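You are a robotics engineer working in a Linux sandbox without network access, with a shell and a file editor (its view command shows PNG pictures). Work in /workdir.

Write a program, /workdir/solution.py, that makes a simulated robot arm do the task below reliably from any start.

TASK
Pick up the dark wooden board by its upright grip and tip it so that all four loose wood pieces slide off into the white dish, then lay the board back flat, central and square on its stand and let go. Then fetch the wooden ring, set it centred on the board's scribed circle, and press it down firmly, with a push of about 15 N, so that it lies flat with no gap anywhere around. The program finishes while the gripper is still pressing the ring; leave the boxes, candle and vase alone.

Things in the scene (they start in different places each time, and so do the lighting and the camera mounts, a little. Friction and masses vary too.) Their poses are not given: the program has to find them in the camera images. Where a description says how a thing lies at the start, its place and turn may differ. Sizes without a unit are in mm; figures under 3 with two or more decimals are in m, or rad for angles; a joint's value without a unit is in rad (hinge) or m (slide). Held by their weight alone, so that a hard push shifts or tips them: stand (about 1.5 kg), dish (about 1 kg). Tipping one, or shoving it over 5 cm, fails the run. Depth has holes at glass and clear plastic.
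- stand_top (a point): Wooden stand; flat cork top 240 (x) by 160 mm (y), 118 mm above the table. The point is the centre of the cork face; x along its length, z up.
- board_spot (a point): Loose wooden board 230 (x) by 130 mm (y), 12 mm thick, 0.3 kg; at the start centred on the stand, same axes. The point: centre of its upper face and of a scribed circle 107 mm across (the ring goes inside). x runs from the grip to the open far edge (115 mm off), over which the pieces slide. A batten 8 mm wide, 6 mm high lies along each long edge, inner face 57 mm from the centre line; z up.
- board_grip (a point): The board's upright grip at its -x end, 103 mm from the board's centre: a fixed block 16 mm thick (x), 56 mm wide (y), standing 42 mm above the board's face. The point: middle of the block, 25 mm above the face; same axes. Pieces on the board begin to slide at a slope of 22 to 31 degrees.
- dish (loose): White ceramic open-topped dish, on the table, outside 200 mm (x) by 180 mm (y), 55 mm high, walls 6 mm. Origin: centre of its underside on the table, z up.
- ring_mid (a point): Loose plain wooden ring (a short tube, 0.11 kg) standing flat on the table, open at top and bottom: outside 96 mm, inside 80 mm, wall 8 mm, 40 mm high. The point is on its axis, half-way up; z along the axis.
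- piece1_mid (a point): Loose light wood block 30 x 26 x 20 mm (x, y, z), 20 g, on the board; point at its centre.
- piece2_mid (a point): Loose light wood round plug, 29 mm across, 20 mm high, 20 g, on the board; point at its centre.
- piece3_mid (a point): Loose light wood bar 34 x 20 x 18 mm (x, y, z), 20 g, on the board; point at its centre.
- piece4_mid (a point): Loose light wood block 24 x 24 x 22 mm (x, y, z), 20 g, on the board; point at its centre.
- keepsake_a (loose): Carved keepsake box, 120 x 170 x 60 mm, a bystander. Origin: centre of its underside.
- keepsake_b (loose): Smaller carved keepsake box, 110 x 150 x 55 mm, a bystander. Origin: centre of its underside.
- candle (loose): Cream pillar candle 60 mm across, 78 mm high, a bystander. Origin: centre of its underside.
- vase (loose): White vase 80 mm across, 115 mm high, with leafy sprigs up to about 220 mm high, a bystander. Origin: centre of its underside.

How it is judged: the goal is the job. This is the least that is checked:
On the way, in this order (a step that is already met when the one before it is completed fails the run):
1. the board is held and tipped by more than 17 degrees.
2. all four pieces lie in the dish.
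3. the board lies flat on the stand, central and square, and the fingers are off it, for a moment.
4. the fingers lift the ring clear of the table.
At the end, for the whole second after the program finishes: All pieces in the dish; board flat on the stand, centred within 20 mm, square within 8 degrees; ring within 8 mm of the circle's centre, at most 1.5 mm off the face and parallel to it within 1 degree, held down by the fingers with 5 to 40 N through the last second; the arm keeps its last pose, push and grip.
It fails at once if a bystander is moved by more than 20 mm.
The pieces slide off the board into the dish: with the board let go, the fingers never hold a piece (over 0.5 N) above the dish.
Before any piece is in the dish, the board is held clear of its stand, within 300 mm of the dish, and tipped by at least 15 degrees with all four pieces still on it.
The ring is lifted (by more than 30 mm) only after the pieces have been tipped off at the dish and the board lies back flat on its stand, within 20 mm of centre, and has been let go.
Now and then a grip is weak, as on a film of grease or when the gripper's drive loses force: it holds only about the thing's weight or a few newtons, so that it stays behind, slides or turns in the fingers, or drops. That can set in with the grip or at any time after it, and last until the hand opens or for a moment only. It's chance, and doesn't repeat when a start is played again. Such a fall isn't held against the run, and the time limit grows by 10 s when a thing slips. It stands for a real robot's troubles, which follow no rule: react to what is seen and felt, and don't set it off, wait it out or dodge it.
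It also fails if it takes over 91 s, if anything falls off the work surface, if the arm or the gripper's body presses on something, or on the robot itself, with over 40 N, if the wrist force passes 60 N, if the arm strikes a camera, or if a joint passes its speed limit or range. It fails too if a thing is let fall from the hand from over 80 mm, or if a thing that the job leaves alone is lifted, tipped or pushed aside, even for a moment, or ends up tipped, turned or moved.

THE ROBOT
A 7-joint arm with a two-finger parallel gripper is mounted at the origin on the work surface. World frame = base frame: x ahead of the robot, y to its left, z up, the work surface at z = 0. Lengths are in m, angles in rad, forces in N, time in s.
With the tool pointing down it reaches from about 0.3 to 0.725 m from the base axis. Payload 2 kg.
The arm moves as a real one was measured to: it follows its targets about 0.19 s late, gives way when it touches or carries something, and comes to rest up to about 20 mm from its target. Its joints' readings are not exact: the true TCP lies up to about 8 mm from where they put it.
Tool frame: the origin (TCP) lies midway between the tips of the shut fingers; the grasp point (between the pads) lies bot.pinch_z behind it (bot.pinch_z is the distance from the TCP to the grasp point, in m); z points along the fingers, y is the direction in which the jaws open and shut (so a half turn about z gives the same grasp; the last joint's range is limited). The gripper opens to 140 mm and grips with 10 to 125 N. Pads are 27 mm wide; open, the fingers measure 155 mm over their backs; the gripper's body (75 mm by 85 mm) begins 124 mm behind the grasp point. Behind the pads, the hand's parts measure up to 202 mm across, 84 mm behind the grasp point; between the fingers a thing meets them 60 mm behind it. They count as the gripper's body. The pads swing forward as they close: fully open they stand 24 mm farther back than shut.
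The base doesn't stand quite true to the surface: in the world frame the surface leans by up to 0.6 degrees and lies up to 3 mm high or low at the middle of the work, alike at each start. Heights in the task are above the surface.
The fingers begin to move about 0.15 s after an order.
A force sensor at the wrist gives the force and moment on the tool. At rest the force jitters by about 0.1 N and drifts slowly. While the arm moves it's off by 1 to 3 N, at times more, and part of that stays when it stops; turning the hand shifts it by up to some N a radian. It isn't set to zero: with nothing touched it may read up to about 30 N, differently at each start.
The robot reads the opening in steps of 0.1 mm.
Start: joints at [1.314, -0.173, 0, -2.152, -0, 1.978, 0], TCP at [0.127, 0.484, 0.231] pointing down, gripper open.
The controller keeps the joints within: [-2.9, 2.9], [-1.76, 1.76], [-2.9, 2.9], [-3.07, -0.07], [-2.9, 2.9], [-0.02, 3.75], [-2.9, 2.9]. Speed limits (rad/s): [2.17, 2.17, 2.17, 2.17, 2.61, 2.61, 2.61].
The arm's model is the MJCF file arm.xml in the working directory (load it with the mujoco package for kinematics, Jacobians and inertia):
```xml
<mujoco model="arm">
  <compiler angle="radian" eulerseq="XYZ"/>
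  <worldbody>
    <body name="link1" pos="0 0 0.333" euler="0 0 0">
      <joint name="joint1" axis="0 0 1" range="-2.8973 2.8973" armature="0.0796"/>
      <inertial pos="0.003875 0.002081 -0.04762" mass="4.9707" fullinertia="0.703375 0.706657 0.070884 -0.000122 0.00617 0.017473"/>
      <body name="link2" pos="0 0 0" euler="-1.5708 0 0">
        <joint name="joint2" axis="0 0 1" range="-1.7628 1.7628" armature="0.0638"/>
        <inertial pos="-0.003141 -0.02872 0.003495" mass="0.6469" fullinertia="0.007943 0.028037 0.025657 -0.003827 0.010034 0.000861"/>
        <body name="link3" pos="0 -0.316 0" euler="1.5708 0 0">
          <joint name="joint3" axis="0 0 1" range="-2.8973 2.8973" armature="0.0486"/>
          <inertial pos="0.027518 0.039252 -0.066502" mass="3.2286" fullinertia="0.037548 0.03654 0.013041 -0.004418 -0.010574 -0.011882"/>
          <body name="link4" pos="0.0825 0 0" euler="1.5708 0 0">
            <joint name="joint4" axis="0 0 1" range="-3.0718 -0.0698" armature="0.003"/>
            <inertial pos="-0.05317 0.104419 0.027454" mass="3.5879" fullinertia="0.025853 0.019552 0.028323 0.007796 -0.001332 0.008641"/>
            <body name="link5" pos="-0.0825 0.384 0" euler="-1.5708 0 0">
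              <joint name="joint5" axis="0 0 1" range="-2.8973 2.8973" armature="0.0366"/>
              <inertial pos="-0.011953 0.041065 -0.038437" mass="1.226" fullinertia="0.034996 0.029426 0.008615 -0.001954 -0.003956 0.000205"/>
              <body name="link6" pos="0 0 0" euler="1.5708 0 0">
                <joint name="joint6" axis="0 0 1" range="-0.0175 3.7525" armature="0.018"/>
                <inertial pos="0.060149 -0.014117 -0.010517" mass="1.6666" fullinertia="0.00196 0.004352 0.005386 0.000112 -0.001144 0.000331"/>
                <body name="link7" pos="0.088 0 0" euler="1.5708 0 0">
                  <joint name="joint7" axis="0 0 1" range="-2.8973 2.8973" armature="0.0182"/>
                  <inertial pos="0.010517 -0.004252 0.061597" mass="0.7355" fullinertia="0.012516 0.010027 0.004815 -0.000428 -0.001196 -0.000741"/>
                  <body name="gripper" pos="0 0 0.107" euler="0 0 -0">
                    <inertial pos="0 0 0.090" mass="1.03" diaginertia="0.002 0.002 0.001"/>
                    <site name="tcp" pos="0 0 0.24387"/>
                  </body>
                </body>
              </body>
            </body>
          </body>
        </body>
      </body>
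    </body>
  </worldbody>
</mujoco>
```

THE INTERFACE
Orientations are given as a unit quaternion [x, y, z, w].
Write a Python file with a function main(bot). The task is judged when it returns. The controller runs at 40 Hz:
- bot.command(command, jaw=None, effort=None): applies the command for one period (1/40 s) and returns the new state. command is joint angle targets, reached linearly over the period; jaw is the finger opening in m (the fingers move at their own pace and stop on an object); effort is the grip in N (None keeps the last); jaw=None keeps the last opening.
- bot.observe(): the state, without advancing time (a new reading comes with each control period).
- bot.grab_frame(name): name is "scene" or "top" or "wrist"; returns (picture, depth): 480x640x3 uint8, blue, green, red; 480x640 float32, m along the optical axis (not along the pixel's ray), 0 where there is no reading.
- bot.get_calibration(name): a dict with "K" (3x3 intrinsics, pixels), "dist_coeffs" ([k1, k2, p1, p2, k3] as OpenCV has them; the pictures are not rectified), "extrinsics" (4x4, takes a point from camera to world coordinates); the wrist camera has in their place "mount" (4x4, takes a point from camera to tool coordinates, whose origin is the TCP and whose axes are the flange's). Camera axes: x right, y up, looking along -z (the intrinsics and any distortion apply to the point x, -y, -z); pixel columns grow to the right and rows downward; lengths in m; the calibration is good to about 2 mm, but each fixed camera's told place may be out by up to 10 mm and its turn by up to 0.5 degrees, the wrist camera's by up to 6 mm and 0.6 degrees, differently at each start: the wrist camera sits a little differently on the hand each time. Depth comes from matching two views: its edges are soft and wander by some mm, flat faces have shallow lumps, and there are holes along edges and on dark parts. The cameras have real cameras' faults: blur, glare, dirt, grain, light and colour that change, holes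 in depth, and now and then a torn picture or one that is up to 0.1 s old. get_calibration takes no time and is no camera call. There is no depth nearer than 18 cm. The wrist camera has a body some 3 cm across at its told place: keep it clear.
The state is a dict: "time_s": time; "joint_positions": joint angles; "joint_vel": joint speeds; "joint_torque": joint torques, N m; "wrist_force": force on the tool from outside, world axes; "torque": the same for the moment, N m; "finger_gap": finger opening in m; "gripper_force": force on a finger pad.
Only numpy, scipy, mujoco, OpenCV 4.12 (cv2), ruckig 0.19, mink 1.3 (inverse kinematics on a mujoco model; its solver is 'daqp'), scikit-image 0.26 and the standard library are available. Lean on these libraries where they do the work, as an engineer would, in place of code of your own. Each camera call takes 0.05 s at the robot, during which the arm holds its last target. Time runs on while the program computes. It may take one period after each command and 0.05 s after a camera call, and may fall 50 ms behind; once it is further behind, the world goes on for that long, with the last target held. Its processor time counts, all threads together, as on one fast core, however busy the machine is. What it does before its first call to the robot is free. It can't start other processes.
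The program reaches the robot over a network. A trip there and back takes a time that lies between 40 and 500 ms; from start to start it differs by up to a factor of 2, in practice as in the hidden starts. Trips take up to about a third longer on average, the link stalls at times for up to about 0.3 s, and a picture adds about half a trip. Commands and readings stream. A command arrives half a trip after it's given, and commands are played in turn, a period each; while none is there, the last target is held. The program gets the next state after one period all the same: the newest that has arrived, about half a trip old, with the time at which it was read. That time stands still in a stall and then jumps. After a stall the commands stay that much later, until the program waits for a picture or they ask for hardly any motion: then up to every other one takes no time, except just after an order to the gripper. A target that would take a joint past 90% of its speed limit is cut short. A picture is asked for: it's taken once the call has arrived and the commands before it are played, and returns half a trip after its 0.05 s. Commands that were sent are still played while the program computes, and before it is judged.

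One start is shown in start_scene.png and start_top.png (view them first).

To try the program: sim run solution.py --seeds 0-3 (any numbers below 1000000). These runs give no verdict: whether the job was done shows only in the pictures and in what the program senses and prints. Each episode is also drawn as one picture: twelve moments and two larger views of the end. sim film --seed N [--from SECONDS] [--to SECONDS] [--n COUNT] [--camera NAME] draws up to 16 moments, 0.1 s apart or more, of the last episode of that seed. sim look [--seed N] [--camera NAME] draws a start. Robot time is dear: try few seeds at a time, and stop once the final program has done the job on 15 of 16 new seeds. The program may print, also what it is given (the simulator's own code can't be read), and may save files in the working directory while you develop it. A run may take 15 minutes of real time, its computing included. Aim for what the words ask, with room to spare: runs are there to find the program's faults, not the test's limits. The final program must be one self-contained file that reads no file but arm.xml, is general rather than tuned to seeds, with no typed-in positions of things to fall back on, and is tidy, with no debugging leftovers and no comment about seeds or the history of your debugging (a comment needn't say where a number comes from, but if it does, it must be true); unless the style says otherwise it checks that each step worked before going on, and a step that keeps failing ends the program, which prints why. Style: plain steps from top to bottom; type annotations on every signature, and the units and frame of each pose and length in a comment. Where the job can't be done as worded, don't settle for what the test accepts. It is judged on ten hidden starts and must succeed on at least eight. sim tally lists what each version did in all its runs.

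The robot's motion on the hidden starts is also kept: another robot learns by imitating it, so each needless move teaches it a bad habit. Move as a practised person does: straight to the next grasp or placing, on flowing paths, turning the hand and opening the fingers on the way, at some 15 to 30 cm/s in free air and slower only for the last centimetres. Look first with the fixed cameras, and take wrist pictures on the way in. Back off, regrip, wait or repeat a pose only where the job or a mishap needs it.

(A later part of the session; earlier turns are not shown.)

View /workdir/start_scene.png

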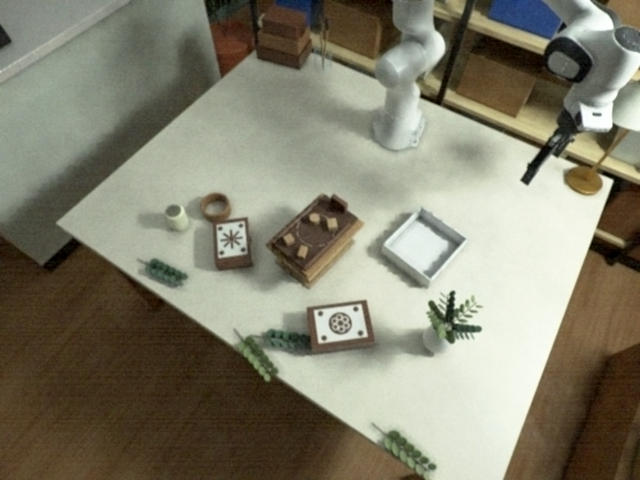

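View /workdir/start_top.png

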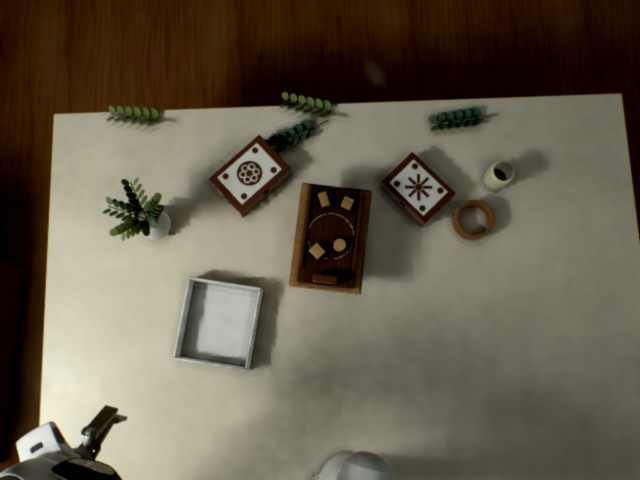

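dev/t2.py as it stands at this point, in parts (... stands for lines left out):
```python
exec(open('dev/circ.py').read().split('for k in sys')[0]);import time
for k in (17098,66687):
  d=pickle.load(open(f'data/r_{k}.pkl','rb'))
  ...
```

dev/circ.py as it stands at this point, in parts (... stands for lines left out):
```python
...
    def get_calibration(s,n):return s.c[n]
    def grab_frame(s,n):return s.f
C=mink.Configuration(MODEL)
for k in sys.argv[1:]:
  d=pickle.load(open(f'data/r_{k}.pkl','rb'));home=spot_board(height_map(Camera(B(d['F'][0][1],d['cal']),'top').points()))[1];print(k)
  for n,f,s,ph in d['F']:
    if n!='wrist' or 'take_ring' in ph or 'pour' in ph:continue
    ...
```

```bash
cd /workdir; python - <<'E'
s=open('solution.py').read()
def R(a,b):
    global s
    assert s.count(a)==1,(a,s.count(a));s=s.replace(a,b)
def between(a,b,new):
    global s
    i=s.index(a);j=s.index(b,i) if b else len(s);s=s[:i]+new+s[j:]
between("# How the job is done.","MODEL =",'''# How the job is done.
FREE_SPEED, CARRY_SPEED, NEAR_SPEED = 0.30, 0.24, 0.14  # m/s
BEND_ACCELERATION = 1.0  # m/s^2
BOARD_JAW, RING_JAW, PIECE_JAW = 0.040, 0.124, 0.064  # m, openings on the way in
BOARD_EFFORT, RING_EFFORT, PIECE_EFFORT = 100.0, 60.0, 25.0  # N
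BOARD_TCP_HEIGHT, RING_TCP_HEIGHT = 0.010, 0.008  # m, TCP above the board's face, the ring's base
VIEW_HEIGHT = 0.065  # m above a grasp, where the wrist picture is taken
CLEAR_HEIGHT = 0.235  # m, world: a TCP this high passes over everything on the table
BOARD_LIFT = 0.040  # m, the carried board above its place on the stand
POUR_HEIGHT = 0.070  # m, the board's open edge above the table
POUR_TILTS = np.radians([39.0, 46.0, 53.0])  # the steeper ones only if a piece stays on
BUMP = 12.0  # N, a change in wrist force that stops an approach
PUSH = 15.0  # N
BOARD_TRIES, RING_TRIES = 6, 4

# The height map: cell size (m), corner (m, world x and y) and number of cells along x and y.
CELL = 0.005
MAP_CORNER = np.array([0.05, -0.65])
MAP_SHAPE = (160, 260)

''')
R("GRIP_WIDTH, RING_WIDTH = 2 * GRIP_HALF[0], 2 * RING_RADIUS\n","")
R("PERIOD = 0.025  # s\nPAD_HALF_WIDTH, FINGER_THICKNESS = 0.0135, 0.008  # m\n","")
R("# The arm, fitted","""PERIOD = 0.025  # s
PAD_HALF_WIDTH, FINGER_THICKNESS = 0.0135, 0.008  # m
HAND_LENGTH = 0.35  # m, from the TCP back to the wrist
LEAST_REACH = 0.31  # m from the base's axis; a wrist nearer than this folds the arm onto itself

# The arm, fitted""")
R('''says why."""
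''','''says why."""


class Slip(Exception):
    """A grip did not take or did not hold; the step can be tried again."""
''')
R("def outside_box(",'''def backed(tool: Array, distance: float) -> Array:
    """The tool pose drawn back along the fingers by distance (m)."""
    return tool @ pose_of((0.0, 0.0, -distance))


def apart(first: Array, second: Array) -> float:
    """Horizontal distance (m) between two poses."""
    return float(np.linalg.norm(first[:2, 3] - second[:2, 3]))


def in_reach(tool: Array) -> bool:
    """Whether a tool pose leaves the wrist far enough from the base."""
    return bool(np.linalg.norm(backed(tool, HAND_LENGTH)[:2, 3]) > LEAST_REACH)


def outside_box(''')
R("""        self.effort: float | None = None  # N
""","""        self.effort = BOARD_EFFORT  # N
        self.width, self.slack = 0.0, 0.0  # m: of the thing gripped, and how sure that is
""")
R("""        self.trail.append(joints)
""","""        self.trail.append(joints)
        if abs(joints[2]) > 0.8 or np.linalg.norm(self.reach_task.compute_error(self.wanted)[:3]) > 0.02:
            raise Failure(f"the place {np.round(target[:3, 3], 2)} is out of the arm's reach")
""")
between("    def holds(","    def feels(",'''    def holds(self) -> bool:
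        """Whether the fingers are still as far apart as the thing gripped; the pads give a little."""
        return -self.slack - 0.003 < self.gap() - self.width < self.slack

    def firm(self, share: float = 0.55) -> bool:
        """Whether the pads press with at least this share of the effort ordered."""
        return bool(self.state["gripper_force"] > share * self.effort)

    def grip(self, width: float, effort: float, slack: float = 0.004) -> bool:
        """Close softly with an effort (N); True if firm on a thing of this width, give or take slack (m)."""
        self.width, self.slack, self.effort, self.trimming = width, slack, effort, False
        self.jaw = self.gap()
        while self.jaw > width - slack:
            self.jaw -= 0.006 if self.jaw > width + slack + 0.005 else 0.002
            self.step(self.target)
        self.jaw = 0.0
        return self.hold(1.2, lambda: self.holds() and self.firm(0.7))

''')
between("def height_map(","def map_points(",'''def above_table(points: Array) -> Array:
    """Points (m, world) with z turned into height above the table, which most of them lie on."""
    table = fit_plane(points[np.abs(points[:, 2]) < 0.04][::20], 0.008)
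    return np.c_[points[:, :2], points[:, 2] - points[:, :2] @ table[:2] - table[2]]


def height_map(points: Array) -> Array:
    """Map of heights (m) above the table, from points (m, world); the arm is left out."""
    return rasterise(above_table(points[points[:, 2] < 0.25]))


def wood_map(points: Array, colours: Array) -> Array:
    """Map of the heights (m) above the table of those points (m, world) coloured like wood."""
    points = above_table(points)
    warmth = np.log((colours[:, 2] + 8.0) / (colours[:, 0] + 8.0))
    table = np.median(warmth[np.abs(points[:, 2]) < 0.008][::20])
    return rasterise(points[(warmth > table + 0.15) & (points[:, 2] < 0.25)])


''')
between("@dataclass\nclass Scene",None,'''@dataclass
class Cameras:
    """The robot's three cameras."""
    top: Camera
    side: Camera
    wrist: Camera


@dataclass
class Scene:
    """What is known of the table, in the world frame."""
    home: Array  # the board's pose when central on its stand
    dish: Array  # pose
    ring: Array  # pose
    tall: Array  # Nx3 points (m) on the tops of things that could be in the way
    bare: Array  # map of the cells that held nothing at the start
    shift: Array  # m, takes a place on the maps to where the arm finds it


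@dataclass
class Board:
    """The board as last seen."""
    pose: Array
    pieces: Array  # Nx3 points (m, board frame) seen on pieces that lie on it

    def loaded(self) -> bool:
        """Whether any piece lies on it."""
        return len(self.pieces) > 80

    def room(self) -> float:
        """Free length (m) for a finger between the grip and the nearest piece."""
        in_front = np.sort(self.pieces[np.abs(self.pieces[:, 1]) < PAD_HALF_WIDTH + 0.005, 0])
        return float(in_front[5] - GRIP_X - GRIP_HALF[0]) if len(in_front) > 20 else np.inf


def survey(cameras: Cameras) -> Scene:
    """Find the board, the dish and the ring with the fixed cameras."""
    for camera in (cameras.top, cameras.top, cameras.side, cameras.top):
        points = camera.points()
        heights = height_map(points)
        scores, poses = zip(spot_board(heights), spot_dish(heights), spot_ring(heights))
        if min(scores) > 0.6:
            taken = (heights > 0.025) | (wood_map(points, camera.colours) > 0.010)
            return Scene(*poses, map_points(heights, 0.048), ~binary_dilation(taken, iterations=2),
                         np.zeros(3))
    raise Failure(f"cannot see all of board, dish and ring (match scores {np.round(scores, 2)})")


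def detour(start: Array, end: Array) -> list[Array]:
    """Tool poses that lead from start to end, over everything unless the two are close."""
    if apart(start, end) < 0.04:
        return [end]
    rise, fall = max(0.0, CLEAR_HEIGHT - start[2, 3]), max(0.0, CLEAR_HEIGHT - end[2, 3])
    return [raised(start, 0.6 * rise), raised(start, rise), raised(end, fall), raised(end, 0.6 * fall), end]


def choose_yaw(arm: Arm, scene: Scene, thing: Array, radius: float, yaws: Array) -> float:
    """The one of some tool yaws (rad, world) that needs least turning and keeps the hand clear.

    thing is the pose of what is to be gripped, radius (m) its size.
    """
    def cost(yaw: float) -> float:
        x, y, z = local(upright(thing[:3, 3], yaw), scene.tall).T
        fingers = outside_box(x, y, (0.02, radius + 0.03))
        hand = outside_box(x + 0.01, y, (0.05, 0.102))
        clearance = np.where(z > 0.07, hand, fingers)[np.hypot(x, y) > radius + 0.015].min()
        wrist_turn = yaw - np.arctan2(thing[1, 3], thing[0, 3])
        return (0.1 * abs(yaw - yaw_of(arm.target)) + 20.0 * max(0.0, 0.035 - clearance)
                + 3.0 * max(0.0, abs(wrist_turn) - 2.5))

    return float(min(yaws, key=cost))


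def let_go(arm: Arm, scene: Scene, opening: float) -> None:
    """After a slip, open to an opening (m); a thing that is still held is set down first."""
    arm.trimming, arm.lift = False, 0.0
    arm.hold(0.3)
    if arm.jaw == 0.0 and arm.gap() > arm.width - arm.slack - 0.008:
        drop = max(0.001, arm.target[2, 3] - scene.shift[2])
        arm.move([raised(arm.target, -drop)], 0.08, arm.feels(4.0))
    if np.linalg.norm(arm.pose()[:3, 3] - arm.target[:3, 3]) > 0.01:
        arm.move([arm.pose()], NEAR_SPEED)
    arm.release(opening)
    arm.trimming = True


# ------------------------------------------------------------------------------ the board

def board_grasp(board: Array) -> Array:
    """Tool pose that holds the grip of a board at this pose by its broad faces."""
    return board @ downward((GRIP_X, 0.0, BOARD_TCP_HEIGHT), np.pi / 2)


def lies_home(board: Array, home: Array, distance: float = 0.012, angle: float = 0.07) -> bool:
    """Whether a board pose is flat on the stand, within a distance (m) and angle (rad) of home."""
    offset = relative(home, board)
    return bool(apart(board, home) < distance and abs(yaw_of(offset)) < angle
                and abs(offset[2, 3]) < 0.005 and lean_of(offset) < np.radians(2))


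def describe_board(points: Array, pose: Array) -> Board:
    """What wrist points (m, world) show on the board at this pose."""
    seen = local(pose, points)
    x, y, z = seen.T
    return Board(pose, seen[(outside_box(x - 0.012, y, (0.100, 0.053)) < 0) & (np.abs(z - 0.024) < 0.012)])


def view_board(arm: Arm, wrist: Camera, guess: Array, align: bool = False) -> Board:
    """The board as the wrist camera sees it from here, near a guessed pose."""
    for _ in range(3):
        points = look(arm, wrist, align)[0]
        pose = fit_board(points, guess)
        if pose is not None:
            return describe_board(points, pose)
    raise Slip("the wrist camera cannot make out the board on its stand")


def reach_for_board(arm: Arm, wrist: Camera, scene: Scene) -> Board:
    """Go over the board's grip, and correct the whole scene by the wrist camera's view of it."""
    arm.jaw = BOARD_JAW
    hover = raised(board_grasp(scene.home), VIEW_HEIGHT)
    arm.move([raised(hover, 0.035), hover], FREE_SPEED)
    board = view_board(arm, wrist, scene.home, align=True)
    scene.shift = board.pose[:3, 3] - scene.home[:3, 3]
    scene.home, scene.tall = board.pose, scene.tall + scene.shift
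    scene.dish, scene.ring = pose_of(scene.shift) @ scene.dish, pose_of(scene.shift) @ scene.ring
    return board


def return_to_board(arm: Arm, wrist: Camera, scene: Scene) -> Board:
    """Draw the open fingers back, go over the grip of the board on its stand and look at it."""
    arm.trimming = True
    arm.move([backed(arm.target, 0.05), backed(arm.target, 0.08),
              raised(board_grasp(scene.home), VIEW_HEIGHT)], CARRY_SPEED)
    return view_board(arm, wrist, scene.home)


def choose_board_grasp(board: Board) -> tuple[Array, float, float]:
    """Tool pose, width gripped (m) and opening on the way in (m) for the board's grip.

    The broad faces are taken, the inner finger going midway between the grip and the nearest
    piece, or staying above a very near one. Where a fallen board puts that out of reach, the
    grip's ends are taken, which lets the hand lean.
    """
    def reachable(grasp: Array) -> bool:
        level = upright(board.pose[:3, 3], yaw_of(board.pose))
        return in_reach(grasp) and in_reach(level @ relative(board.pose, grasp))

    grasp = backed(board_grasp(board.pose), 0.012 if board.room() < 0.016 else 0.0)
    if reachable(grasp):
        opening = np.clip(2 * GRIP_HALF[0] + board.room() - FINGER_THICKNESS, 0.028, BOARD_JAW)
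        return grasp, 2 * GRIP_HALF[0], float(opening)
    for lean in np.radians(np.arange(0, 51, 5)):
        grasp = board.pose @ pose_of((GRIP_X, 0.0, 0.028), (0.0, lean, 0.0)) @ downward((0, 0, -0.014), 0.0)
        if reachable(grasp):
            return grasp, 2 * GRIP_HALF[1], 2 * GRIP_HALF[1] + 0.02
    raise Failure("the board lies too near the robot's base")


def take_board(arm: Arm, board: Board) -> Array:
    """Go down and grip the board. Returns its pose in the tool frame."""
    grasp, width, opening = choose_board_grasp(board)
    path = [grasp]
    if np.linalg.norm(grasp[:3, 3] - arm.target[:3, 3]) > 0.015:
        arm.jaw = opening
        path = [*detour(arm.target, backed(grasp, 0.045)), backed(grasp, 0.03), grasp]
    arm.trimming = True
    speed = NEAR_SPEED if apart(arm.target, grasp) < 0.04 else CARRY_SPEED
    if not arm.move(path, speed, arm.feels(BUMP), land=True):
        raise Slip("the hand met something on its way to the board's grip")
    arm.arrive(0.005)
    if not arm.grip(width, BOARD_EFFORT):
        raise Slip("the fingers got no firm hold of the board's grip")
    arm.carry(BOARD_WEIGHT + PIECES_WEIGHT * board.loaded(), board.pose[:3, 3])
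    return relative(grasp, board.pose)


def lifting(board: Array, home: Array) -> list[Array]:
    """Board poses that take it straight up from a pose, to level and higher than its stand."""
    rise = max(0.0, home[2, 3] - board[2, 3]) + BOARD_LIFT
    return [raised(board, rise - 0.4 * BOARD_LIFT), upright(raised(board, rise + 0.005)[:3, 3], yaw_of(board))]


def pouring(scene: Scene, heading: float, tilt: float, height: float) -> Array:
    """Board pose with its open edge at a height (m) over the dish; heading and tilt in rad."""
    return (upright(scene.dish[:3, 3], heading) @ pose_of((-0.03, 0.0, height), (0.0, tilt, 0.0))
            @ pose_of((-BOARD_HALF[0], 0.0, 0.0)))


def choose_heading(scene: Scene) -> float:
    """Heading (rad, world) to pour along: little travel and turning, in reach, clear of things."""
    def cost(heading: float) -> float:
        board = pouring(scene, heading, 0.0, 0.0)
        hand = board_grasp(board)
        x, y, _ = local(board, scene.tall[scene.tall[:, 2] > 0.09]).T
        clearance = outside_box(x, y, BOARD_HALF).min()
        wrist_turn = heading + np.pi / 2 - np.arctan2(hand[1, 3], hand[0, 3])
        return (apart(hand, board_grasp(scene.home)) + 0.25 * abs(heading - yaw_of(scene.home))
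                + 0.10 * abs(np.sin(2 * (heading - yaw_of(scene.dish))))
                + 20.0 * max(0.0, 0.05 - clearance)
                + 10.0 * max(0.0, LEAST_REACH + 0.02 - np.linalg.norm(hand[:2, 3]))
                + 3.0 * max(0.0, abs(wrist_turn) - 2.3))

    return float(min(np.radians(np.arange(-70, 71, 5)), key=cost))


def pour(arm: Arm, wrist: Camera, scene: Scene, held: Array) -> Array:
    """Carry the board to the dish and tip it till it is empty; stop early if the grip weakens.

    held is the board's pose in the tool frame; the same is returned, as last measured.
    """
    def trouble() -> bool:
        untipped = lean_of(arm.target @ held) < np.radians(10)
        return not arm.holds() or (untipped and not arm.firm())

    heading = choose_heading(scene)
    high = scene.home[2, 3] - scene.dish[2, 3] + BOARD_LIFT
    path = [*lifting(arm.target @ held, scene.home),
            pouring(scene, heading, 0.0, high), pouring(scene, heading, np.radians(10), 0.11),
            pouring(scene, heading, np.radians(18), POUR_HEIGHT + 0.003)]
    arm.trimming = True
    for tilt in POUR_TILTS:
        path.append(pouring(scene, heading, tilt, POUR_HEIGHT))
        tools = [pose @ np.linalg.inv(held) for pose in path]
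        if not arm.move(tools, CARRY_SPEED, trouble, lever=0.5) or arm.hold(0.5, trouble):
            if not arm.holds():
                raise Slip("the board slipped out of the fingers")
            print("the grip on the board is weak")
            return held
        points, tool = look(arm, wrist)
        pose = fit_board(points, tool @ held)
        if pose is not None:
            held = relative(tool, pose)
            if not describe_board(points, pose).loaded():
                arm.carry(BOARD_WEIGHT, pose[:3, 3])
                return held
        path = []
    raise Failure("the board is not seen to be empty even at its steepest")


def lay_board(arm: Arm, scene: Scene, held: Array, way: list[Array]) -> None:
    """Take the board past some poses of it (way), lay it on the stand and start to open.

    held is the board's pose in the tool frame.
    """
    last = way[-1] if way else arm.target @ held
    if apart(last, scene.home) > 0.02:
        way = [*way, upright((*last[:2, 3], scene.home[2, 3] + BOARD_LIFT), yaw_of(last)),
               raised(scene.home, BOARD_LIFT + 0.005), raised(scene.home, 0.025)]
    tools = [pose @ np.linalg.inv(held) for pose in (*way, raised(scene.home, -0.002))]
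    arm.trimming = True
    if not arm.move(tools, CARRY_SPEED, lambda: not arm.holds(), land=True):
        raise Slip("the board slipped out of the fingers")
    arm.trimming, arm.lift = False, 0.0
    arm.hold(0.6, lambda: arm.pose()[2, 3] < arm.target[2, 3] + 0.006)
    arm.jaw = arm.width + 0.016
    arm.hold(3 * PERIOD)


def find_board(arm: Arm, wrist: Camera, scene: Scene) -> Board:
    """After a slip, let go, rise and look for the board."""
    let_go(arm, scene, max(arm.width + 0.016, arm.gap()))
    spot, usual = arm.target[:2, 3], board_grasp(scene.home)
    outward = spot / np.linalg.norm(spot)
    views = [downward((*spot + reach * outward, height), yaw_of(arm.target))
             for reach, height in ((0.08, 0.26), (0.04, 0.36))]
    if apart(usual, arm.target) < 0.10:
        views.insert(0, raised(usual, VIEW_HEIGHT))
    for view in views:
        arm.move([raised(arm.target, max(0.005, view[2, 3] - arm.target[2, 3])), view], FREE_SPEED)
        points = look(arm, wrist)[0]
        pose = search_board(points)
        if pose is not None:
            if lean_of(pose) > np.radians(45) or abs(yaw_of(pose)) > np.radians(110):
                raise Failure("the board fell so that its grip cannot be reached")
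            return describe_board(points, pose)
    raise Failure("the board fell and is not to be seen face up")


def find_pieces(camera: Camera, scene: Scene) -> tuple[float, list[Array]]:
    """Area (m^2) of wood that a fixed camera sees in the dish, and poses of pieces on the table."""
    points = camera.points()
    wood = wood_map(points, camera.colours)
    places = MAP_CORNER + (np.moveaxis(np.indices(MAP_SHAPE), 0, -1) + 0.5) * CELL + scene.shift[:2]
    x, y = np.moveaxis((places - scene.dish[:2, 3]) @ scene.dish[:2, :2], -1, 0)
    in_dish = outside_box(x, y, DISH_HALF) < 0.005
    blobs, count = label(binary_opening((np.abs(wood - 0.025) < 0.016) & scene.bare & ~in_dish))
    strays = [upright((*places[blobs == k].mean(0), scene.shift[2]), 0.0)
              for k in range(1, count + 1) if 12 <= np.sum(blobs == k) <= 160]
    return float(np.sum(in_dish & (wood < DISH_HEIGHT)) * CELL ** 2), strays


def around_dish(scene: Scene, start: Array, end: Array) -> Array:
    """A place (m, world x and y) to go by between two poses so as not to pass over the dish."""
    def cost(via: Array) -> float:
        route = np.vstack([np.linspace(start[:2, 3], via, 20), np.linspace(via, end[:2, 3], 20)])
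        clearance = outside_box(*((route - scene.dish[:2, 3]) @ scene.dish[:2, :2]).T, DISH_HALF)
        radius = np.linalg.norm(via)
        return (np.linalg.norm(np.diff(route, axis=0), axis=1).sum()
                + 5.0 * np.maximum(0.0, 0.05 - clearance).sum()
                + 20.0 * max(0.0, LEAST_REACH + 0.02 - radius, radius - 0.70))

    angles = np.radians(np.arange(0, 360, 15))
    vias = scene.dish[:2, 3] + 0.22 * np.c_[np.cos(angles), np.sin(angles)]
    return min([(start[:2, 3] + end[:2, 3]) / 2, *vias], key=cost)


def piece_grasp(arm: Arm, scene: Scene, piece: Array, yaws: Array) -> Array:
    """Tool pose that holds a piece on the table: at one of some yaws (rad), or leaning if near the base."""
    short = LEAST_REACH + 0.005 - np.linalg.norm(piece[:2, 3])
    if short <= 0.0:
        return downward(raised(piece, 0.006)[:3, 3], choose_yaw(arm, scene, piece, 0.01, yaws))
    return (upright(raised(piece, 0.008)[:3, 3], np.arctan2(piece[1, 3], piece[0, 3]))
            @ pose_of(turn=(0.0, np.arcsin(short / HAND_LENGTH), 0.0)) @ downward((0.0, 0.0, 0.0), 0.0))


def fetch_piece(arm: Arm, wrist: Camera, scene: Scene, board: Board, piece: Array) -> None:
    """Put a piece that fell on the table (its rough pose) back on the board, if it is there."""
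    arm.trimming = True
    hover = raised(piece_grasp(arm, scene, piece, np.radians(np.arange(-90, 181, 10))), VIEW_HEIGHT + 0.02)
    arm.move(detour(arm.target, hover), FREE_SPEED)
    arm.jaw = PIECE_JAW
    points = above_table(look(arm, wrist)[0])
    top = points[(np.linalg.norm(points[:, :2] - piece[:2, 3], axis=1) < 0.045)
                 & (np.abs(points[:, 2] - 0.026) < 0.012)]
    if len(top) < 60:
        return
    top = top[np.abs(top[:, 2] - np.median(top[:, 2])) < 0.004]
    centre, sides, degrees = cv2.minAreaRect(top[:, :2].astype(np.float32))
    along = np.radians(degrees + (90.0 if sides[1] > sides[0] else 0.0))
    in_row = max(sides) > 0.045  # several side by side: take the one at the end, across the row
    piece = upright((*centre, piece[2, 3]), along) @ pose_of((in_row * (max(sides) / 2 - 0.013), 0.0, 0.0))
    grasp = piece_grasp(arm, scene, piece, along + np.arange(-4, 5, 1 + in_row) * np.pi / 2)
    if not (arm.move([raised(grasp, 0.05), grasp], NEAR_SPEED, arm.feels(BUMP), land=True)
            and arm.grip(0.030, PIECE_EFFORT, slack=0.013)):
        let_go(arm, scene, PIECE_JAW)
        return

    slots = [np.array([x, y, 0.02]) for x in (0.0, 0.04, -0.04, 0.08) for y in (0.02, -0.02)]
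    slot = max(slots, key=lambda at: np.linalg.norm(board.pieces - at, axis=1).min(initial=0.06))
    drop = board.pose @ downward((*slot[:2], 0.012), 0.0 if abs(yaw_of(grasp)) < 0.8 else np.pi / 2)
    path = detour(grasp, drop)
    path.insert(2, downward((*around_dish(scene, grasp, drop), CLEAR_HEIGHT), yaw_of(drop)))
    arm.trimming = True
    if arm.move(path, FREE_SPEED, lambda: not arm.holds(), land=True):
        arm.arrive(0.005)
    arm.release(max(arm.gap() + 0.014, 0.03))
    board.pieces = np.vstack([board.pieces, slot])


def gather_strays(arm: Arm, cameras: Cameras, scene: Scene, board: Board, strays: list[Array]) -> Board:
    """Put the pieces that lie on the table (poses) back on the board, and look at it again."""
    for _ in range(BOARD_TRIES):
        if not strays:
            return return_to_board(arm, cameras.wrist, scene)
        print(f"fetching a piece from the table at {np.round(strays[0][:2, 3], 2)}")
        fetch_piece(arm, cameras.wrist, scene, board, strays[0])
        strays = find_pieces(cameras.top, scene)[1]
    raise Failure("a piece that fell on the table cannot be picked up")


def empty_board(arm: Arm, cameras: Cameras, scene: Scene, board: Board) -> Board:
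    """Tip the board's pieces into the dish and lay it back on its stand."""
    for _ in range(BOARD_TRIES):
        try:
            on_stand = lies_home(board.pose, scene.home, 0.03, 0.2)
            held = take_board(arm, board)
            if board.loaded() and on_stand:
                lay_board(arm, scene, pour(arm, cameras.wrist, scene, held), [])
            else:
                lay_board(arm, scene, held, lifting(board.pose, scene.home))
            if not on_stand:  # its fall may have moved the dish
                score, dish = spot_dish(height_map(cameras.top.points()))
                scene.dish = pose_of(scene.shift) @ dish if score > 0.6 else scene.dish
            in_dish, strays = find_pieces(cameras.top, scene)
            arm.release(arm.width + 0.016)
            by_faces = arm.width == 2 * GRIP_HALF[0]
            board = (view_board(arm, cameras.wrist, scene.home) if by_faces
                     else return_to_board(arm, cameras.wrist, scene))
            print('DEV dish', round(in_dish * 1e6), len(strays), 'board vs home', np.round(relative(scene.home, board.pose)[:3, 3] * 1e3, 1), np.round(np.degrees(turn_between(scene.home, board.pose)), 1), len(board.pieces))
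            if strays:
                board = gather_strays(arm, cameras, scene, board, strays)
        except Slip as slip:
            print(slip)
            board = find_board(arm, cameras.wrist, scene)
            continue
        if not board.loaded() and lies_home(board.pose, scene.home):
            if in_dish < 0.0005 and find_pieces(cameras.side, scene)[0] < 0.0003:
                raise Failure("the board is empty, but the pieces are not seen in the dish")
            return board
    raise Failure("the board could not be emptied and laid back on its stand")


# ------------------------------------------------------------------------------ the ring

def ring_grasp(ring: Array, yaw: float) -> Array:
    """Tool pose that holds a ring at this pose across its outside, at a yaw (rad, world)."""
    return ring @ downward((0.0, 0.0, RING_TCP_HEIGHT), yaw - yaw_of(ring))


def reach_for_ring(arm: Arm, wrist: Camera, scene: Scene) -> Array:
    """Go over the ring, opening the fingers on the way, and look at it. Returns the grasp pose."""
    def open_when_clear() -> bool:
        if arm.pose()[2, 3] > scene.home[2, 3] + GRIP_HEIGHT:
            arm.jaw = RING_JAW
        return False

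    yaw = choose_yaw(arm, scene, scene.ring, RING_RADIUS,
                     yaw_of(arm.target) + np.radians(np.arange(-120, 121, 10)))
    arm.trimming = True
    arm.move(detour(arm.target, raised(ring_grasp(scene.ring, yaw), VIEW_HEIGHT)), FREE_SPEED, open_when_clear)
    for _ in range(3):
        ring = fit_rim(look(arm, wrist)[0], scene.ring)
        if ring is not None:
            scene.ring = ring
            return ring_grasp(ring, yaw)
    raise Slip("the wrist camera cannot make out the ring")


def take_ring(arm: Arm, scene: Scene, grasp: Array) -> None:
    """Go down to the grasp pose and grip the ring."""
    if not arm.move([backed(grasp, 0.04), grasp], NEAR_SPEED, arm.feels(BUMP), land=True):
        raise Slip("the hand met something on its way to the ring")
    arm.arrive(0.006)
    if not arm.grip(2 * RING_RADIUS, RING_EFFORT):
        raise Slip("the fingers got no firm hold of the ring")
    arm.carry(RING_WEIGHT, scene.ring[:3, 3])


def view_ring_and_board(arm: Arm, wrist: Camera, held: Array, board: Array) -> tuple[Array, Array]:
    """The ring's pose in the tool frame and the board's in the world, from guesses of both."""
    for _ in range(3):
        points, tool = look(arm, wrist)
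        ring = fit_rim(points, tool @ held)
        seen = fit_board(points[np.hypot(*local(tool @ held, points).T[:2]) > RING_RADIUS + 0.004], board)
        if ring is not None and seen is not None:
            return relative(tool, ring), seen
    raise Slip("the ring is not seen in the fingers over the board")


def bring_ring(arm: Arm, wrist: Camera, scene: Scene, board: Array) -> tuple[Array, Array]:
    """Carry the ring over the circle. Returns its pose in the tool frame, and the board's pose."""
    def trouble() -> bool:
        return not arm.holds() or (apart(arm.target, start) < 0.015 and not arm.firm())

    start, arm.trimming = arm.target, True
    hover = raised(ring_grasp(board, yaw_of(start)), 0.025)
    rise = hover[2, 3] + 0.05 - start[2, 3]
    if rise < 0.11:  # the ring is on the board already
        path = [raised(start, 0.025), hover]
    else:  # up, keeping out from under the stand's overhanging top, and across
        place = local(scene.home, start[:3, 3])[:2]
        away = place - np.clip(place, -np.array(STAND_HALF), STAND_HALF)
        away *= max(0.0, (RING_RADIUS + 0.025) / (np.linalg.norm(away) + 1e-6) - 1.0)
        clear = pose_of(scene.home[:3, :2] @ away) @ start
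        path = [*(raised(clear, share * rise) for share in (0.1, 0.7, 1.0)), raised(hover, 0.05), hover]
    if not arm.move(path, FREE_SPEED, trouble):
        raise Slip("the grip on the ring is weak or lost")
    return view_ring_and_board(arm, wrist, relative(start, scene.ring), board)


def press_ring(arm: Arm, wrist: Camera, held: Array, board: Array) -> Array:
    """Set the ring (held: its pose in the tool frame) on the circle and push on it.

    Returns the board's pose as seen under the push.
    """
    def push() -> float:
        return float(arm.state["wrist_force"][2] - unloaded)

    def check_grip() -> None:
        if not (arm.holds() and arm.firm()) or arm.pose()[2, 3] < seat[2, 3] - 0.005:
            raise Slip("the grip on the ring does not bear the push")

    unloaded = arm.state["wrist_force"][2] + RING_WEIGHT  # N, the reading with nothing held
    for _ in range(RING_TRIES):
        yaw = yaw_of(relative(board, arm.target @ held))
        seat = board @ upright((0.0, 0.0, 0.0), yaw) @ np.linalg.inv(held)
        arm.move([raised(seat, 0.012), seat], NEAR_SPEED, land=True)
        arm.trimming, arm.lift_point = False, held[:3, 3]
        extra = 0.0  # N, makes up for what the arm's friction takes from the push
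        for elapsed in np.arange(0.0, 1.5, PERIOD):
            if elapsed > 0.9:
                extra += 1.5 * PERIOD * (PUSH - push())
            arm.lift = -(PUSH * min(1.0, elapsed / 0.6) + extra)
            arm.step(seat)
            check_grip()
        held, board = view_ring_and_board(arm, wrist, held, board)
        arm.hold(2 * PERIOD)
        check_grip()
        offset = relative(board, arm.pose() @ held)
        off_centre = np.linalg.norm(offset[:2, 3])
        print(f"ring {1e3 * off_centre:.1f} mm off centre, {1e3 * offset[2, 3]:.1f} mm off the face, "
              f"leaning {np.degrees(lean_of(offset)):.1f} degrees, pushed with {push():.1f} N")
        if (off_centre < 0.005 and offset[2, 3] < 0.001 and lean_of(offset) < np.radians(0.8)
                and abs(push() - PUSH) < 5.0):
            return board
        arm.trimming, arm.lift = True, RING_WEIGHT
        arm.move([raised(seat, 0.015)], NEAR_SPEED)
    raise Slip("the ring does not sit flat and central")


def find_ring(arm: Arm, cameras: Cameras, scene: Scene) -> Array:
    """After a slip, let go, rise and look for the ring. Returns its rough pose."""
    let_go(arm, scene, RING_JAW)
    rise = np.clip(CLEAR_HEIGHT - arm.target[2, 3], 0.005, VIEW_HEIGHT)
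    arm.move([downward(raised(arm.target, rise)[:3, 3], yaw_of(arm.target))], FREE_SPEED)
    for camera in 3 * (cameras.wrist, cameras.top, cameras.side):
        by_wrist = camera is cameras.wrist
        score, ring = spot_ring(height_map(look(arm, camera)[0] if by_wrist else camera.points()))
        if score > 0.6:
            return raised(ring, scene.shift[2]) if by_wrist else pose_of(scene.shift) @ ring
    raise Failure("the ring fell and is not to be seen standing anywhere")


def seat_ring(arm: Arm, cameras: Cameras, scene: Scene, board: Array) -> Array:
    """Fetch the ring and press it on the board at this pose. Returns the board's pose as last seen."""
    for _ in range(RING_TRIES):
        try:
            take_ring(arm, scene, reach_for_ring(arm, cameras.wrist, scene))
            held, board = bring_ring(arm, cameras.wrist, scene, board)
            return press_ring(arm, cameras.wrist, held, board)
        except Slip as slip:
            print(slip)
            scene.ring = find_ring(arm, cameras, scene)
    raise Failure("the ring could not be pressed on the board")


# ------------------------------------------------------------------------------ the job

def main(bot: Any) -> None:
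    """Do the job, ending with the arm pushing on the ring; if a step fails, print why and stop."""
    cameras = Cameras(*(Camera(bot, name) for name in ("top", "scene", "wrist")))
    arm = Arm(bot)
    try:
        scene = survey(cameras)
        board = reach_for_board(arm, cameras.wrist, scene)
        board = empty_board(arm, cameras, scene, board)
        board_pose = seat_ring(arm, cameras, scene, board.pose)
        if not lies_home(board_pose, scene.home, 0.018, 0.12):
            raise Failure("the ring is pressed down, but the board has moved on its stand")
        print("done")
    except (Failure, Slip) as failure:
        print(f"stopped: {failure}")
''')
R("------ the steps","------ shared by the steps")
R("from scipy.ndimage import distance_transform_edt, gaussian_filter1d, grey_opening, minimum_filter1d","from scipy.ndimage import (binary_dilation, binary_opening, distance_transform_edt, gaussian_filter1d,\n                           grey_opening, label, minimum_filter1d)")
open('solution.py','w').write(s)
E
cat > dev/t4.py <<'E'
exec(open('dev/circ.py').read().split('for k in sys')[0]);import time
for k in (37177,56493):
  d=pickle.load(open(f'data/r_{k}.pkl','rb'));F=[f for f in d['F'] if f[0]!='wrist'];cam=lambda f:Camera(B(f[1],d['cal']),f[0])
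  c=cam(F[0]);t=time.process_time();sc=survey(Cameras(c,c,c));print(time.process_time()-t)
  for f in F[:3]:
    c=cam(f);t=time.process_time();a,s=find_pieces(c,sc);print(k,f[0],a*1e6,[p[:2,3]*1e3 for p in s],time.process_time()-t)
d=pickle.load(open('data/r_91277.pkl','rb'))
for n,f,s,ph in d['F'][2:]:
    c=Camera(B(f,d['cal']),n);C.update(s['joint_positions']);T=C.get_transform_frame_to_world('tcp','site').as_matrix()
    p=c.points();x,y,z=p.T;p=p[(np.abs(x) > .02) | (np.abs(y) < s['finger_gap'] / 2 - 0.002) | (z > 0.004)]
    P=p@T[:3,:3].T+T[:3,3]
    import solution;ob=solution.fit_board
    def fb(pts,g):
        r=ob(pts,g);print('  guess',g[:3,3]*1e3,g[:3,2]*57,yaw_of(g)*57,'->',None if r is None else (r[:3,3]*1e3,r[:3,2]*57,yaw_of(r)*57));return r
    solution.fit_board=fb;print(ph,search_board(P) is not None);solution.fit_board=ob
E
OMP_NUM_THREADS=1 python dev/t4.py; python dev/show.py 91277 99 99 1
```

View /workdir/dev/d.png

```text
0.19736062099999996
37177 top 0.0 [] 0.03336506000000006
37177 top 3350.0 [] 0.03240082599999994
37177 scene 2100.0000000000005 [] 0.03202936699999981
0.21640354299999998
56493 top 350.0 [] 0.031149365999999956
56493 top 3800.0 [array([ 183.8, -296.9])] 0.029132579999999964
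56493 scene 725.0000000000001 [array([ 200.3, -288.8])] 0.03180727300000008
  guess [652.5 577.5  10.1] [-1.0  0.5 57.0] 39.797710385123565 -> (array([637.8, 533.7,   9.4]), array([-0.7,  0.3, 57.0]), 55.59824928705556)
  guess [652.5 577.5  10.1] [-1.0  0.5 57.0] -139.27307086949466 -> (array([670.3, 580.9,   9.5]), array([-0.7,  0.3, 57.0]), -132.46380283534668)
  guess [332.5 482.5   9.9] [-0.9  0.2 57.0] -59.69352160271906 -> (array([337.7, 488.5,   6.4]), array([-0.7,  0.2, 57.0]), -60.691823794217214)
  guess [332.5 482.5   9.9] [-0.9  0.2 57.0] 119.37725965189912 -> (array([352.1, 457.2,   6.7]), array([-0.7,  0.2, 57.0]), 124.49410317821578)
  guess [427.5 262.5  50.5] [  4.8 -24.8  51.1] 10.046428414161548 -> (array([426.4, 256.6,  47.6]), array([  3.9, -24.4,  51.4]), 10.111978580606092)
  guess [427.5 262.5  50.5] [  4.8 -24.8  51.1] -169.0243528404567 -> (array([435.3, 258.3,  47.7]), array([  3.9, -24.4,  51.4]), -169.36048622381992)
  guess [707.4 247.5  70.6] [-4.5  1.5 56.8] -79.67122464004886 -> (array([708.1, 266.5,  71.4]), array([-1.7,  0.2, 57.0]), -85.38533960749741)
  guess [707.4 247.5  70.6] [-4.5  1.5 56.8] 99.39955661456933 -> (array([780.5, 195.7,  73.9]), array([-1.7,  0.2, 57.0]), 135.68842295701836)
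  guess [657.5 572.5   9.1] [-1.0  0.0 57.0] 29.848895039580313 -> (array([638.0, 535.5,   9.4]), array([-0.7,  0.4, 57.0]), 54.89325389713267)
  guess [657.5 572.5   9.1] [-1.0  0.0 57.0] -149.22188621503793 -> (array([667.6, 576.4,   9.5]), array([-0.7,  0.4, 57.0]), -131.3299635831314)
  guess [122.6  77.5   8.4] [-0.8 -0.4 57.0] -69.63750156956871 -> (array([136.4,  90.5,   6.1]), array([-0.6,  0.2, 57.0]), -66.12173842511173)
  guess [122.6  77.5   8.4] [-0.8 -0.4 57.0] 109.4332796850495 -> (array([139.0,  92.4,   6.1]), array([-0.6,  0.2, 57.0]), 109.80747112925549)
find_board/look/points False
  guess [212.5 512.5   6.6] [-0.5  0.1 57.0] -69.63962612780077 -> (array([207.4, 516.5,   5.7]), array([-0.7,  0.1, 57.0]), -75.37472073600269)
  guess [212.5 512.5   6.6] [-0.5  0.1 57.0] 109.43115512681746 -> (array([225.5, 488.8,   5.9]), array([-0.7,  0.1, 57.0]), 117.66672860561452)
  guess [212.5 507.5   9.8] [-1.5 -0.2 57.0] -69.64287105876531 -> (array([214.3, 490.0,   5.8]), array([-0.7,  0.1, 57.0]), -74.54965111802991)
  guess [212.5 507.5   9.8] [-1.5 -0.2 57.0] 109.42791019585292 -> (array([226.4, 486.8,   6.0]), array([-0.7,  0.1, 57.0]), 117.84106754102092)
  guess [562.5 107.5 128.8] [-1.0 -1.4 57.0] -9.95908124795073 -> (array([546.7, 107.4, 128.9]), array([-0.6,  0.2, 57.0]), -12.365495244262826)
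  guess [562.5 107.5 128.8] [-1.0 -1.4 57.0] 169.1117000066675 -> (array([572.7,  97.5, 129.2]), array([-0.6,  0.2, 57.0]), 171.3908646851793)
  guess [432.4 257.9  49.0] [  4.5 -22.6  52.1] 10.060903521385665 -> (array([427.6, 256.3,  48.2]), array([  3.8, -24.4,  51.4]), 10.100009730891124)
  guess [432.4 257.9  49.0] [  4.5 -22.6  52.1] -169.00987773323257 -> (array([443.6, 259.2,  48.4]), array([  3.8, -24.4,  51.4]), -169.03405975099415)
  guess [652.9 586.8   9.3] [-3.7  6.1 56.6] 29.855751300412347 -> (array([630.9, 580.0,  10.5]), array([-0.6,  0.1, 57.0]), 38.37586527382725)
  guess [652.9 586.8   9.3] [-3.7  6.1 56.6] -149.21502995420587 -> (array([665.3, 610.0,  10.9]), array([-0.6,  0.1, 57.0]), -141.82374963887963)
  guess [212.5 512.5   3.5] [-0.8  0.2 57.0] -69.64144457490023 -> (array([207.5, 516.5,   5.7]), array([-0.7,  0.1, 57.0]), -75.36006706589772)
  guess [212.5 512.5   3.5] [-0.8  0.2 57.0] 109.42933667971796 -> (array([227.5, 484.7,   6.0]), array([-0.7,  0.1, 57.0]), 117.59554111809157)
find_board/look/points False
```

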